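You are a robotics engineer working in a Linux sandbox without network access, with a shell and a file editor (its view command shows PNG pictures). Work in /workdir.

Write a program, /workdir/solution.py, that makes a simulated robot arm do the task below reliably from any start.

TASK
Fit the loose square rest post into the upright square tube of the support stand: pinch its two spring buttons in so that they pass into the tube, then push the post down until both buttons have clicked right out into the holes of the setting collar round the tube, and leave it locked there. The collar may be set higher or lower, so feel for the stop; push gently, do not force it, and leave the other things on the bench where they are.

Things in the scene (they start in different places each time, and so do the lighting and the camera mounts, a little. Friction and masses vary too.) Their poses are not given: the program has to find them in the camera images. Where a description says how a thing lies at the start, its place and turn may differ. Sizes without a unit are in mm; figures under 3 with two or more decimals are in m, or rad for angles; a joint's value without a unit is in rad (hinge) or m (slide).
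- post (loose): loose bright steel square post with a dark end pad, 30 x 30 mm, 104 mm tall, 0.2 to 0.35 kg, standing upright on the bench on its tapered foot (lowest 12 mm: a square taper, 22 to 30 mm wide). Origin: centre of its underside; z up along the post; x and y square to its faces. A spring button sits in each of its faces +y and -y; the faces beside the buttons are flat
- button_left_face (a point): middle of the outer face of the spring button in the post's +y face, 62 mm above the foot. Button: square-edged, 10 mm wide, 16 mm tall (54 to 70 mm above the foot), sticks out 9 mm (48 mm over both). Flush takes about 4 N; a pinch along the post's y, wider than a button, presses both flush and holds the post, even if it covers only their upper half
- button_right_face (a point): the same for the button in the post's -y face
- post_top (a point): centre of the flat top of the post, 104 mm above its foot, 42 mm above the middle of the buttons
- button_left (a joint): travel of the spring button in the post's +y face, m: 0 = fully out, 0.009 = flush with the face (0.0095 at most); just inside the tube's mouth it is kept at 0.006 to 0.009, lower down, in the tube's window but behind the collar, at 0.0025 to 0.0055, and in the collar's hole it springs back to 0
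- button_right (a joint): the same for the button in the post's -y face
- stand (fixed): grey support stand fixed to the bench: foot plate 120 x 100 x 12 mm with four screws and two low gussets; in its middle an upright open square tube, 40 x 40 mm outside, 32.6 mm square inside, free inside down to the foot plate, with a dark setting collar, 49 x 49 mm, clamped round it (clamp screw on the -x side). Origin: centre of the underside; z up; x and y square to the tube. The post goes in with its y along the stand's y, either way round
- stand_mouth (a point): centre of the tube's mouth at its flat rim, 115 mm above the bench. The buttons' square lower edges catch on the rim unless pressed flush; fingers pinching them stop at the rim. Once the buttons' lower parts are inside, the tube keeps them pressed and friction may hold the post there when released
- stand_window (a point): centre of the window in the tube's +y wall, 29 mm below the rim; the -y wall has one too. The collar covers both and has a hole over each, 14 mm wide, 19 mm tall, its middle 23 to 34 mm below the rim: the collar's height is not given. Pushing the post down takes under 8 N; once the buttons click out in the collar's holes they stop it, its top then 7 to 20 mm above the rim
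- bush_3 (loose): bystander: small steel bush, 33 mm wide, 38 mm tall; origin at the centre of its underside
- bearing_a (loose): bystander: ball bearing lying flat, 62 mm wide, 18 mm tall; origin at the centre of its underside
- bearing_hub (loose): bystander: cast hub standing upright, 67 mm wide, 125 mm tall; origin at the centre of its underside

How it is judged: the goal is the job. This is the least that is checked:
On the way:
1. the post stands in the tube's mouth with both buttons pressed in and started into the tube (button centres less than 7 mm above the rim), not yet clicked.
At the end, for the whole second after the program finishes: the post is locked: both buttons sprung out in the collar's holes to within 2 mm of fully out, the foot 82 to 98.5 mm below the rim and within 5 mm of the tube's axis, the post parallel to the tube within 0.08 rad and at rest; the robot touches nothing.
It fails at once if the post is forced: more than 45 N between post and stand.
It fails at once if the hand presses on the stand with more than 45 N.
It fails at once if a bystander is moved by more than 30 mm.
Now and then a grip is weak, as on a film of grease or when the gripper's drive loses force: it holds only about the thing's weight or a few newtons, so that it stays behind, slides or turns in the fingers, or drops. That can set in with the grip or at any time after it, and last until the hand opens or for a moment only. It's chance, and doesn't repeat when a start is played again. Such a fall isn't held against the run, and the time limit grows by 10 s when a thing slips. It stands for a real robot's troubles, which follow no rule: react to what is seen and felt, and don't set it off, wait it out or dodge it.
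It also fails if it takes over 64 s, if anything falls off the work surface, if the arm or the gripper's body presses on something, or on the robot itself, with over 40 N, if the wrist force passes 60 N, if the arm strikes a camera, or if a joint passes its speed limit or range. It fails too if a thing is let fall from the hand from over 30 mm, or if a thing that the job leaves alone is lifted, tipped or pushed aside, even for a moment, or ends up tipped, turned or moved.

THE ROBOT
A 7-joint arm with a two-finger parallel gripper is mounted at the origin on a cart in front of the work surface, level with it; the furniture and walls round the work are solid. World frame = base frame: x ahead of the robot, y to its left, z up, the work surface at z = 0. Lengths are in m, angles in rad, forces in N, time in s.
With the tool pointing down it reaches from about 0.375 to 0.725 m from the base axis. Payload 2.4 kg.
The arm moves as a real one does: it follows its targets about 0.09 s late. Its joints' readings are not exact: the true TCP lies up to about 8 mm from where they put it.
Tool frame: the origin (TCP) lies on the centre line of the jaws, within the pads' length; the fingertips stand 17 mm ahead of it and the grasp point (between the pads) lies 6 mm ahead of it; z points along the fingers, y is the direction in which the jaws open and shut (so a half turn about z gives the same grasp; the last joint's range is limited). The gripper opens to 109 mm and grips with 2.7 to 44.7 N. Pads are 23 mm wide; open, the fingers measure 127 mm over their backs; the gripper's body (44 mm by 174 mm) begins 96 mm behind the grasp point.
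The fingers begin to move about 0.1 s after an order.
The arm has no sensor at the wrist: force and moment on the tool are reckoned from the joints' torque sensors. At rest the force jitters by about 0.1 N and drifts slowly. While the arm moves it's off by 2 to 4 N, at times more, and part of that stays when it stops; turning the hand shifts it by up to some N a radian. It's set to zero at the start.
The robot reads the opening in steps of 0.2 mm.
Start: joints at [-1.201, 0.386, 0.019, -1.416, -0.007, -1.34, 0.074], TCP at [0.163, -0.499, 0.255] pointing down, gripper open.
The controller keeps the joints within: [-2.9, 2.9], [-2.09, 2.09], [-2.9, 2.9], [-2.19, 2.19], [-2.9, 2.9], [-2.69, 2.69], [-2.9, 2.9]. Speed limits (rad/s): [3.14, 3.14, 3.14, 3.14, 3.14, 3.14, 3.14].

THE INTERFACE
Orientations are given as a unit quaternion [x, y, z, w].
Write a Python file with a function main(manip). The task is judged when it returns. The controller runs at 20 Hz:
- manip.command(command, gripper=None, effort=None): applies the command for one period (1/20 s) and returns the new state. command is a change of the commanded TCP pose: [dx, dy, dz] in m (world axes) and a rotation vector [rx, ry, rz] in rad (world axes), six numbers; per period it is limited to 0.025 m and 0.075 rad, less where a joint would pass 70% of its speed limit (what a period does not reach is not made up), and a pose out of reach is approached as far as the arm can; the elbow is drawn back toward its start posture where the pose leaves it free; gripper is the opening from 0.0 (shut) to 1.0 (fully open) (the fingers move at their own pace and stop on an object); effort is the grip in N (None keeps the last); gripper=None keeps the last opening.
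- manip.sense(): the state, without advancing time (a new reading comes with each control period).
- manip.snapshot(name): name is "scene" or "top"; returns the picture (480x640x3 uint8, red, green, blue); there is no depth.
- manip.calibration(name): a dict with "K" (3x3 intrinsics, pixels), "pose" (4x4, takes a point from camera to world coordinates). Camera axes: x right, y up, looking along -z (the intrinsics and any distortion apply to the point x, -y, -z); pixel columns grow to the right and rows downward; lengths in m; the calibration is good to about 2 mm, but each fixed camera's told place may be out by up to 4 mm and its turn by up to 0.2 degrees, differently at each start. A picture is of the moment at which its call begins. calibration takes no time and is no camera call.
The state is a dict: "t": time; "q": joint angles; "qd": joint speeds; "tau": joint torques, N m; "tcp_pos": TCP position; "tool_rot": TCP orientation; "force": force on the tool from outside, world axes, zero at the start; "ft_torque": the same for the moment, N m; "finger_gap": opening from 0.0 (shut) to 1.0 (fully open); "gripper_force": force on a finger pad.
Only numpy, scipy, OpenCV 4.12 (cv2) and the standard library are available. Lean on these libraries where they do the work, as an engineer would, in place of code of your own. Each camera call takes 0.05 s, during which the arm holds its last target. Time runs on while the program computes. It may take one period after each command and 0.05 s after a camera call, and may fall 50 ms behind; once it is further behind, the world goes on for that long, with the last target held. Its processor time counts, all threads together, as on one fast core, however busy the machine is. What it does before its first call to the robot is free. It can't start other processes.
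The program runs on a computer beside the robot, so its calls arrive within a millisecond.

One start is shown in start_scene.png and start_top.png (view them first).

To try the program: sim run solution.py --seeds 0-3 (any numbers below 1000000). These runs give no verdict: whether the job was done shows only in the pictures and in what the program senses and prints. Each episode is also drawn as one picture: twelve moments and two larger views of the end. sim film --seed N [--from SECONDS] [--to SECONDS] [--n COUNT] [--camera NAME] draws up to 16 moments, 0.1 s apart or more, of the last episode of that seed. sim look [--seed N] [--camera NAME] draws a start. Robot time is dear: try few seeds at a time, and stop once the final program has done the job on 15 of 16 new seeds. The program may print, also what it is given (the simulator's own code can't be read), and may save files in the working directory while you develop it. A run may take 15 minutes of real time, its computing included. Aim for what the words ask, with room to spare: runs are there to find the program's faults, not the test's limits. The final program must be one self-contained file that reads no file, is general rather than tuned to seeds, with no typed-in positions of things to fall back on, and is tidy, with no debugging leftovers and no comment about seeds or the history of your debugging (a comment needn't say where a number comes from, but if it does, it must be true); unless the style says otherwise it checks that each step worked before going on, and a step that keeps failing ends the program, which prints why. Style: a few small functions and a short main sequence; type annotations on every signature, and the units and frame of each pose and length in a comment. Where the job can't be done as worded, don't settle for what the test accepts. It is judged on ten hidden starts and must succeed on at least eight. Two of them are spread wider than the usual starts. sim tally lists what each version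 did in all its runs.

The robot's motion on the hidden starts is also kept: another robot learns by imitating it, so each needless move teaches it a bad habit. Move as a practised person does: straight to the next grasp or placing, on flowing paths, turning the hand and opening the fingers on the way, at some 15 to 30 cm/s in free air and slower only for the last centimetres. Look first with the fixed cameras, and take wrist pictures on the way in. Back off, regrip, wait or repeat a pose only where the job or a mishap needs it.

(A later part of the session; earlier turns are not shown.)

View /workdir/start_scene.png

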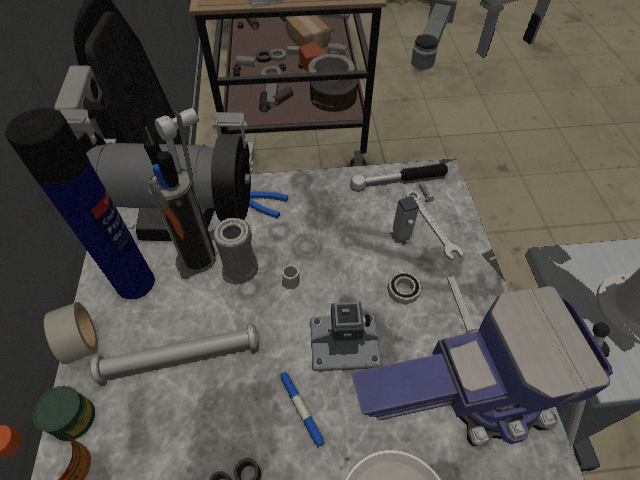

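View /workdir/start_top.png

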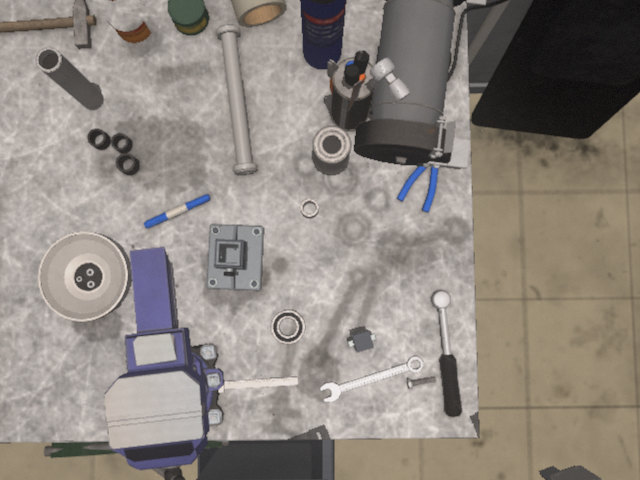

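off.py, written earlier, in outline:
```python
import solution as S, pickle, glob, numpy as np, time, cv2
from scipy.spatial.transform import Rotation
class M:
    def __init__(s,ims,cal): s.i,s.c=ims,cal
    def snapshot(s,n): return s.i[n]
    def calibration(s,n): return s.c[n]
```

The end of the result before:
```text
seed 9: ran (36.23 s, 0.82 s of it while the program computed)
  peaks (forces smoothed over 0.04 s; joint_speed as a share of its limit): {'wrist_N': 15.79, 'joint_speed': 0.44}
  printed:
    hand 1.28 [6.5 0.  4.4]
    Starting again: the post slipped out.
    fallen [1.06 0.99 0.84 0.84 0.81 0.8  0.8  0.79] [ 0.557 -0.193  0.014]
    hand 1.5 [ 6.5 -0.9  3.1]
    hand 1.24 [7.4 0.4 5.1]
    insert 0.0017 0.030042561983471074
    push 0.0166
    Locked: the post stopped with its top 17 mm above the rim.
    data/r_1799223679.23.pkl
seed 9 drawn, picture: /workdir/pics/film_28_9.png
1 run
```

```bash
cd /workdir; sim film --seed 9 --from 10 --to 25 --n 16; python3 - <<'E'
import pickle,numpy as np
r=pickle.load(open('data/r_1799223679.23.pkl','rb'))
for i,(tag,c,s) in enumerate(r['log']):
    if 11<s['t']<28 and i%5==0: print(f"{s['t']:.2f} {tag[-22:]:22}",(s['tcp_pos']*1e3).round(0),s['force'].round(1),s['q'].round(2),round(s['finger_gap']*109,1))
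E
ls -t pics | head -1
```

```text
picture: /workdir/pics/part_0_9.png
11.18 fit_post/stand_up/move [ 475. -168.  203.] [-2.2  0.7 -0.8] [-0.32  0.37  0.07 -1.6  -0.03 -1.18  0.55] 61.9
11.43 fit_post/stand_up/move [ 497. -150.  181.] [ 0.3  0.2 -0.9] [-0.28  0.41  0.08 -1.6  -0.04 -1.13  0.57] 61.9
11.68 fit_post/stand_up/move [ 499. -145.  165.] [-0.8 -0.2 -2.1] [-0.26  0.43  0.08 -1.61 -0.04 -1.1   0.57] 61.9
11.93 it_post/stand_up/lower [ 499. -146.  153.] [-0.9 -1.6 -2. ] [-0.26  0.44  0.07 -1.63 -0.04 -1.07  0.56] 61.9
12.18 it_post/stand_up/lower [ 499. -146.  132.] [ 0.3  1.  -0.7] [-0.25  0.47  0.06 -1.66 -0.04 -1.01  0.56] 61.9
12.43 it_post/stand_up/lower [ 499. -146.  120.] [-0.3 -0.1 -0.4] [-0.25  0.48  0.05 -1.67 -0.03 -0.98  0.56] 61.9
12.68 it_post/stand_up/lower [ 499. -146.  107.] [-0.1 -0.2 -0.3] [-0.24  0.5   0.04 -1.69 -0.03 -0.95  0.56] 61.9
12.93 it_post/stand_up/lower [ 499. -146.   94.] [-0.5 -1.5  0.3] [-0.24  0.52  0.04 -1.7  -0.03 -0.92  0.55] 61.9
13.18 it_post/stand_up/lower [ 499. -146.   82.] [-0.5 -1.5 -1.4] [-0.23  0.53  0.03 -1.72 -0.03 -0.89  0.55] 61.9
13.43 it_post/stand_up/lower [ 499. -146.   70.] [-2.  -0.7 -1.7] [-0.23  0.55  0.03 -1.73 -0.03 -0.86  0.55] 61.9
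13.68 it_post/stand_up/lower [ 499. -146.   57.] [-0.7  0.1 -2.6] [-0.23  0.57  0.02 -1.74 -0.02 -0.83  0.55] 61.9
13.93 it_post/stand_up/lower [ 499. -146.   44.] [-0.6 -0.9 -2.9] [-0.22  0.59  0.02 -1.75 -0.02 -0.8   0.55] 61.9
14.18 it_post/stand_up/lower [ 499. -146.   33.] [ 0.1  0.2 -2.6] [-0.22  0.61  0.01 -1.76 -0.02 -0.77  0.54] 61.9
14.43 tand_up/pinch/set_jaws [ 499. -146.   29.] [ 1.  -0.2 -3.1] [-0.22  0.62  0.01 -1.76 -0.02 -0.76  0.54] 58.8
14.68 tand_up/pinch/set_jaws [ 499. -146.   29.] [ 0.9 -0.3 -2.9] [-0.22  0.62  0.01 -1.76 -0.01 -0.76  0.54] 29.8
14.93 fit_post/stand_up/move [ 495. -145.   40.] [ 0.2  0.2 -5.7] [-0.22  0.6   0.01 -1.75 -0.01 -0.8   0.54] 29.8
15.18 fit_post/stand_up/move [ 496. -147.   94.] [ 0.7  0.  -3.4] [-0.22  0.52  0.   -1.7  -0.01 -0.93  0.54] 29.8
15.43 fit_post/stand_up/move [ 497. -147.  137.] [-0.8  1.3 -3.4] [-0.22  0.47  0.   -1.64 -0.01 -1.03  0.54] 29.8
15.68 fit_post/stand_up/move [ 498. -146.  144.] [ 0.9  0.  -4.8] [-0.21  0.47 -0.   -1.63 -0.01 -1.05  0.56] 29.8
15.93 fit_post/stand_up/move [ 499. -147.  153.] [ 0.2  0.5 -5.2] [-0.19  0.46 -0.03 -1.61  0.01 -1.07  0.67] 29.8
16.18 fit_post/stand_up/move [ 506. -151.  167.] [-2.3  0.4 -4.2] [-0.17  0.47 -0.07 -1.56  0.03 -1.11  0.86] 29.8
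16.43 fit_post/stand_up/move [ 517. -161.  176.] [-1.5 -0.3 -3.9] [-0.16  0.5  -0.12 -1.49  0.06 -1.16  1.1 ] 29.8
16.68 fit_post/stand_up/move [ 530. -174.  181.] [-1.8 -1.6 -4. ] [-0.15  0.54 -0.16 -1.42  0.09 -1.2   1.36] 29.8
16.93 fit_post/stand_up/move [ 543. -186.  183.] [-0.3 -2.3 -3.6] [-0.15  0.58 -0.2  -1.35  0.11 -1.23  1.6 ] 29.8
17.18 fit_post/stand_up/move [ 553. -195.  184.] [-1.6 -2.4 -5.4] [-0.16  0.61 -0.21 -1.3   0.13 -1.25  1.78] 29.8
17.43 fit_post/stand_up/move [ 558. -201.  184.] [-1.6 -2.4 -3.3] [-0.17  0.62 -0.21 -1.28  0.13 -1.26  1.89] 29.8
17.68 stand_up/put_down/move [ 560. -202.  183.] [-0.8 -0.8 -2.3] [-0.19  0.62 -0.19 -1.28  0.13 -1.26  1.9 ] 29.8
17.93 stand_up/put_down/move [ 557. -205.  189.] [-2.6 -1.5 -3.5] [-0.28  0.58 -0.13 -1.31  0.2  -1.23  1.83] 29.8
18.18 stand_up/put_down/move [ 554. -210.  195.] [-1.6 -1.5 -2.7] [-0.45  0.53 -0.05 -1.38  0.37 -1.18  1.66] 29.8
18.43 stand_up/put_down/move [ 551. -214.  178.] [-2.4 -2.9 -4.7] [-0.68  0.55  0.07 -1.49  0.63 -1.13  1.38] 29.8
18.68 stand_up/put_down/move [ 546. -222.  154.] [-2.1 -2.9 -5.6] [-0.9   0.64  0.19 -1.57  0.87 -1.15  1.08] 29.8
18.93 stand_up/put_down/move [ 544. -224.  131.] [-3.2 -2.  -4.6] [-1.06  0.8   0.29 -1.6   1.02 -1.22  0.85] 29.8
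19.18 stand_up/put_down/move [ 542. -223.  114.] [-0.6 -2.2 -5. ] [-1.15  0.94  0.37 -1.6   1.08 -1.28  0.72] 29.8
19.43 stand_up/put_down/move [ 544. -221.  108.] [-0.7 -1.7 -7. ] [-1.18  1.01  0.41 -1.59  1.1  -1.32  0.67] 29.8
19.68 tand_up/put_down/lower [ 546. -218.  102.] [-1.4 -1.6 -5.7] [-1.18  1.04  0.43 -1.58  1.1  -1.32  0.65] 29.8
19.93 tand_up/put_down/lower [ 547. -216.   90.] [-1.6 -2.4 -6.5] [-1.18  1.07  0.43 -1.58  1.09 -1.31  0.64] 29.8
20.18 tand_up/put_down/lower [ 547. -217.   77.] [-1.5 -1.1 -6.4] [-1.19  1.09  0.44 -1.57  1.08 -1.3   0.63] 29.8
20.43 tand_up/put_down/lower [ 547. -218.   70.] [-3.7 -1.1 -1.3] [-1.19  1.11  0.45 -1.57  1.08 -1.29  0.62] 29.8
20.68 thdraw/let_go/set_jaws [ 547. -218.   69.] [-2.5 -1.4 -1. ] [-1.2   1.11  0.45 -1.57  1.07 -1.29  0.62] 29.8
20.93 fit_post/withdraw/move [ 547. -217.   70.] [-1.  -2.3 -2.5] [-1.2   1.11  0.46 -1.57  1.07 -1.28  0.63] 60.3
21.18 fit_post/withdraw/move [ 533. -231.   73.] [-1.3 -1.5 -6. ] [-1.23  1.1   0.45 -1.56  1.04 -1.31  0.64] 71.9
21.43 fit_post/withdraw/move [ 508. -263.   76.] [-2.2 -1.5 -3.1] [-1.28  1.1   0.44 -1.53  1.   -1.36  0.67] 72.1
21.68 fit_post/withdraw/move [ 506. -264.   82.] [-2.1  0.2 -4.3] [-1.28  1.09  0.45 -1.52  0.98 -1.37  0.68] 72.1
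21.93 fit_post/withdraw/move [ 504. -265.  110.] [-2.4 -0.  -4.5] [-1.27  1.01  0.44 -1.51  0.94 -1.38  0.73] 72.1
22.18 fit_post/withdraw/move [ 488. -275.  150.] [-1.2 -0.7 -2.5] [-1.25  0.89  0.43 -1.46  0.85 -1.44  0.78] 72.1
22.43 fit_post/withdraw/move [ 451. -301.  187.] [ 0.2 -1.  -3. ] [-1.25  0.78  0.41 -1.38  0.71 -1.54  0.81] 71.9
22.68 fit_post/withdraw/move [ 399. -338.  215.] [-0.  -1.7 -2.3] [-1.27  0.69  0.38 -1.3   0.54 -1.63  0.77] 71.9
22.93 fit_post/withdraw/move [ 341. -378.  232.] [-2.6 -0.8 -2.7] [-1.28  0.61  0.35 -1.26  0.36 -1.68  0.65] 71.9
23.18 fit_post/withdraw/move [ 285. -417.  244.] [-0.8 -1.6 -1.4] [-1.29  0.54  0.32 -1.27  0.2  -1.65  0.5 ] 71.9
23.43 fit_post/withdraw/move [ 234. -451.  249.] [-0.1  1.  -2.1] [-1.3   0.46  0.27 -1.32  0.07 -1.56  0.34] 72.1
23.68 fit_post/withdraw/move [ 194. -476.  251.] [ 0.3 -1.2 -1.3] [-1.32  0.4   0.23 -1.39 -0.01 -1.44  0.22] 72.1
23.93 fit_post/withdraw/move [ 169. -492.  252.] [-1.2 -1.6 -1. ] [-1.32  0.37  0.2  -1.45 -0.05 -1.35  0.14] 72.1
24.38 fit_post/pick/move     [ 158. -498.  250.] [-0.  -1.5 -1.5] [-1.32  0.36  0.17 -1.46 -0.06 -1.32  0.12] 72.1
24.62 fit_post/pick/move     [ 167. -491.  248.] [-0.3 -1.8 -2. ] [-1.29  0.36  0.17 -1.48 -0.06 -1.31  0.12] 72.1
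24.88 fit_post/pick/move     [ 194. -472.  244.] [-2.1  0.2 -1.5] [-1.23  0.34  0.16 -1.51 -0.06 -1.29  0.15] 72.1
25.12 fit_post/pick/move     [ 235. -443.  237.] [-1.7  1.1 -1.7] [-1.14  0.32  0.18 -1.56 -0.06 -1.27  0.2 ] 72.1
25.38 fit_post/pick/move     [ 286. -406.  229.] [-0.4  0.2 -2.1] [-1.03  0.32  0.2  -1.59 -0.07 -1.24  0.27] 72.1
25.62 fit_post/pick/move     [ 343. -365.  220.] [-0.5  0.9 -0.2] [-0.91  0.33  0.22 -1.6  -0.08 -1.21  0.34] 72.1
25.88 fit_post/pick/move     [ 401. -322.  207.] [-1.8 -0.5 -3.1] [-0.78  0.36  0.25 -1.59 -0.1  -1.2   0.42] 72.1
26.12 fit_post/pick/move     [ 457. -281.  194.] [-0.8  0.2 -2.8] [-0.67  0.41  0.27 -1.55 -0.12 -1.19  0.48] 72.1
26.38 fit_post/pick/move     [ 503. -247.  180.] [-0.2  1.7 -1.1] [-0.57  0.47  0.28 -1.5  -0.14 -1.19  0.52] 72.1
26.62 fit_post/pick/move     [ 538. -223.  165.] [-1.6  0.6 -2. ] [-0.5   0.53  0.28 -1.45 -0.16 -1.18  0.54] 72.1
26.88 fit_post/pick/move     [ 555. -213.  150.] [-1.   1.6 -1.4] [-0.47  0.57  0.27 -1.43 -0.16 -1.16  0.54] 72.1
27.38 fit_post/pick/move     [ 555. -213.  144.] [-2.7  1.2  0.2] [-0.45  0.58  0.24 -1.43 -0.15 -1.15  0.53] 72.1
27.62 fit_post/pick/move     [ 556. -213.  125.] [-0.9  0.6 -0. ] [-0.44  0.6   0.22 -1.45 -0.14 -1.11  0.52] 72.1
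27.88 fit_post/pick/move     [ 556. -212.   91.] [-0.7  0.7 -2.3] [-0.42  0.64  0.2  -1.49 -0.14 -1.03  0.52] 72.1
part_0_9.png
```

View /workdir/pics/part_0_9.png

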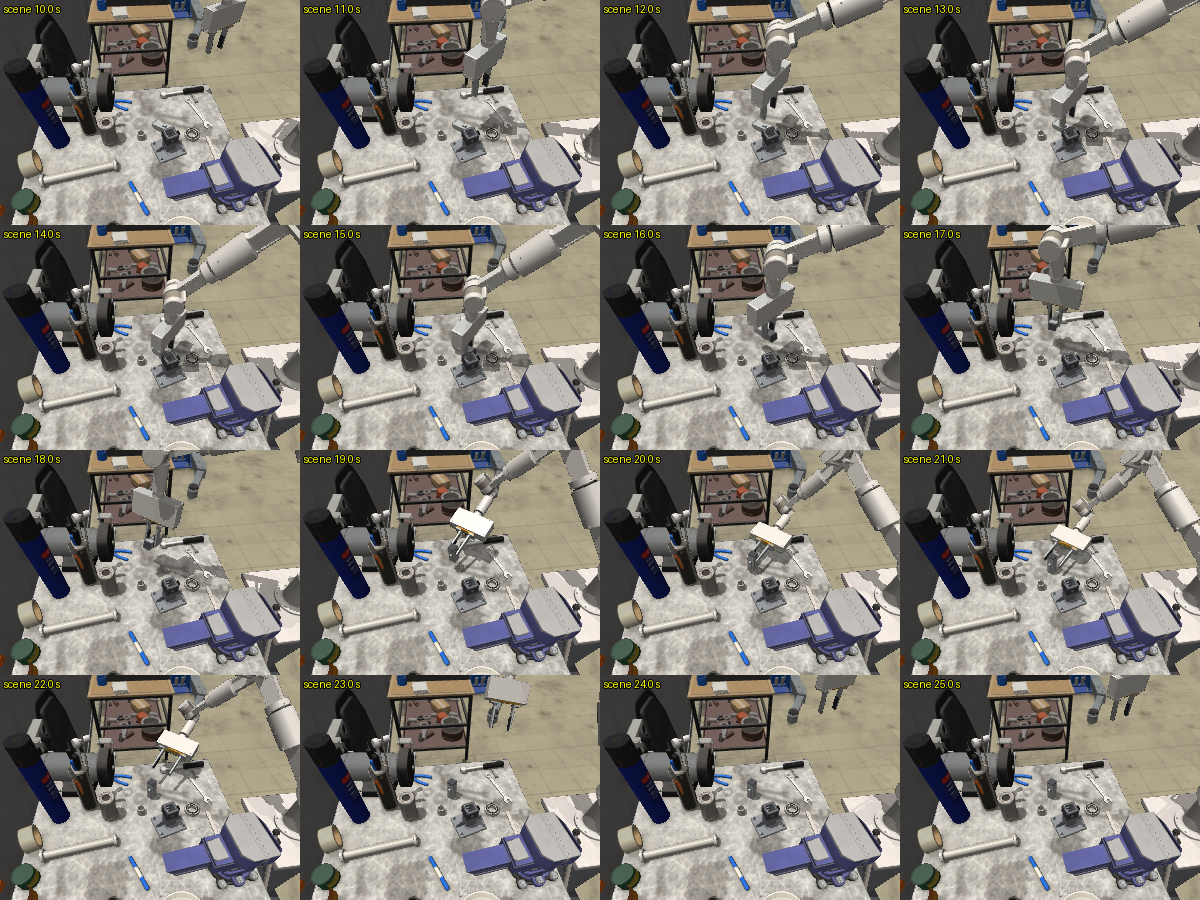

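```bash
cd /workdir; (cat solution.py wrap.txt drop.txt; echo AT=12) > devB.py
cat solution.py wrap.txt > devC.py; cat >> devC.py <<'E'
_n=[0]
def HOOK(c, g, e, names, manip):
    if 'carry' in names: _n[0]+=1
    if 'push_home' in names or 'withdraw' in names: _n[0]=-1000
    return c, g, (2.7 if _n[0]>3 else e)
E
cat solution.py wrap.txt > devD.py; cat >> devD.py <<'E'
_n=[0]
def HOOK(c, g, e, names, manip):
    if 'insert' in names:
        _n[0]+=1
        if 1<=_n[0]<8: return c,.52,e
        if 8<=_n[0]<11: return c,0.,e
    return c, g, e
E
cat solution.py wrap.txt > devE.py; cat >> devE.py <<'E'
_sh=sight_hand
def sight_hand(arm, before, reach):
    _sh(arm,before,reach)
    arm.correct(np.array([0,0,.010]) if reach>1 else np.array([0.001,.0075,-.01]))
E
sim run devB.py --seeds 12-13; sim run devC.py --seeds 14; sim run devD.py --seeds 15; sim run devE.py --seeds 16
```

```text
seed 12: ran (38.61 s, 0.56 s of it while the program computed)
  peaks (forces smoothed over 0.04 s; joint_speed as a share of its limit): {'wrist_N': 12.77, 'joint_speed': 0.54}
  printed:
    hand 1.02 [0.5 0.5 2.3]
    Starting again: the post slipped out.
    fallen [1.33 1.33 1.2  1.12 1.07 1.03 1.02 1.  ] [ 0.54  -0.129  0.015]
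    hand 1.59 [0.5 0.3 2.8]
    hand 1.58 [ 0.5 -0.1  4.5]
    insert 0.0005 0.030456942148760328
    push 0.0161
    Locked: the post stopped with its top 16 mm above the rim.
    data/r_1799223823.58.pkl
seed 13: ran (40.48 s, 0.82 s of it while the program computed)
  peaks (forces smoothed over 0.04 s; joint_speed as a share of its limit): {'wrist_N': 13.76, 'joint_speed': 0.47}
  printed:
    hand 1.43 [ 3.7 -0.7  5.4]
    Starting again: the post slipped out.
    fallen [1.08 1.04 0.98 0.95 0.94 0.93 0.92 0.91] [ 0.561 -0.046  0.014]
    hand 1.43 [ 2.4 -1.7  4.5]
    hand 1.51 [ 3.4 -1.2  4.5]
    insert 0.0011 0.02983537190082644
    push 0.0129
    Locked: the post stopped with its top 13 mm above the rim.
    data/r_1799223842.91.pkl
seed 12 drawn, picture: /workdir/pics/film_30_12.png
seed 13 drawn, picture: /workdir/pics/film_30_13.png
2 run
seed 14: ran (15.57 s, 0.37 s of it while the program computed)
  peaks (forces smoothed over 0.04 s; joint_speed as a share of its limit): {'wrist_N': 15.75, 'joint_speed': 0.18}
  printed:
    hand 1.27 [-0.3  1.7  3.7]
    hand 1.38 [-1.3  2.3  3.9]
    insert 0.0052 0.03978049586776859
    push 0.0495
    push 0.0126
    Locked: the post stopped with its top 13 mm above the rim.
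    data/r_1799223900.91.pkl
seed 14 drawn, picture: /workdir/pics/film_31_14.png
1 run
seed 15: ran (14.07 s, 0.17 s of it while the program computed)
  peaks (forces smoothed over 0.04 s; joint_speed as a share of its limit): {'wrist_N': 14.02, 'joint_speed': 0.2}
  printed:
    hand 0.84 [2.  2.2 6.5]
    hand 1.7 [-0.3 -0.8  3.9]
    insert 0.0496 0.0016575206611570247
    push 0.0496
    push 0.0106
    Locked: the post stopped with its top 11 mm above the rim.
    data/r_1799223976.20.pkl
seed 15 drawn, picture: /workdir/pics/film_32_15.png
1 run
seed 16: ran (16.39 s, 0.24 s of it while the program computed)
  peaks (forces smoothed over 0.04 s; joint_speed as a share of its limit): {'wrist_N': 18.17, 'joint_speed': 0.26}
  printed:
    hand 1.28 [-1.  -5.6  2.6]
    hand 1.06 [-1.  -3.6 13.3]
    insert 0.0512 0.02983537190082644
    insert 0.0002 0.02983537190082644
    push 0.0496
    push 0.0073
    Locked: the post stopped with its top 7 mm above the rim.
    data/r_1799224056.02.pkl
seed 16 drawn, picture: /workdir/pics/film_33_16.png
1 run
```

```bash
cd /workdir; export OMP_NUM_THREADS=1; cat > t12.py <<'E'
from off import *
import sys
ims=[]
for f in sys.argv[1:]:
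    r=pickle.load(open(f,'rb'));sh=r['shots'];cal=r['cal']
    mk=lambda k:M({n:im for n,st,im in sh[k:k+2]},cal)
    v=S.look(mk(0),np.zeros(3));st=S.find_stand(*v);s0=v.scene.shift;p=S.find_post(*v);print(s0,v.scene.shift)
    w=[a.discount(b) for a,b in zip(S.look(mk(2),v.scene.shift),v)];s=sh[3][1];t=S.Pose(s['tcp_pos'],Rotation.from_quat(s['tool_rot']).as_matrix())
    print((sh[2][1]['tcp_pos']-s['tcp_pos'])*1e3)
    si=list(zip(w,S.hand_models(s['finger_gap']*.109,t)));sc,q=S.fit(si,t,(.002,.002,.0013,0),4,7);sc,q=S.fit(si,q,(0,.0006,.001,0),3,7)
    print([a.match(a.visible(m,q),q.pos[None],q.rot[None]) for a,m in si])
    ims.append(np.hstack([draw(*si[0],q,60,5,(0,.05,-.17)),draw(*si[1],q,60,5,(0,0,-.07)),draw(v.top,S.POST,p,60,5)]))
cv2.imwrite('m.png',np.vstack(ims))
E
python3 t12.py data/r_1799223976.20.pkl data/r_1799223823.58.pkl
```

View /workdir/m.png

```text
[0.00054809 0.00210901 0.        ] [0.00054809 0.00072012 0.        ]
[ 0.94967379 -0.0034985   0.56325051]
[array([0.17068458], dtype=float32), array([1.513536], dtype=float32)]
[0.00031553 0.00245366 0.        ] [0.00031553 0.00328699 0.        ]
[0.08652165 0.08812891 0.45229916]
[array([0.582955], dtype=float32), array([1.46575], dtype=float32)]
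```

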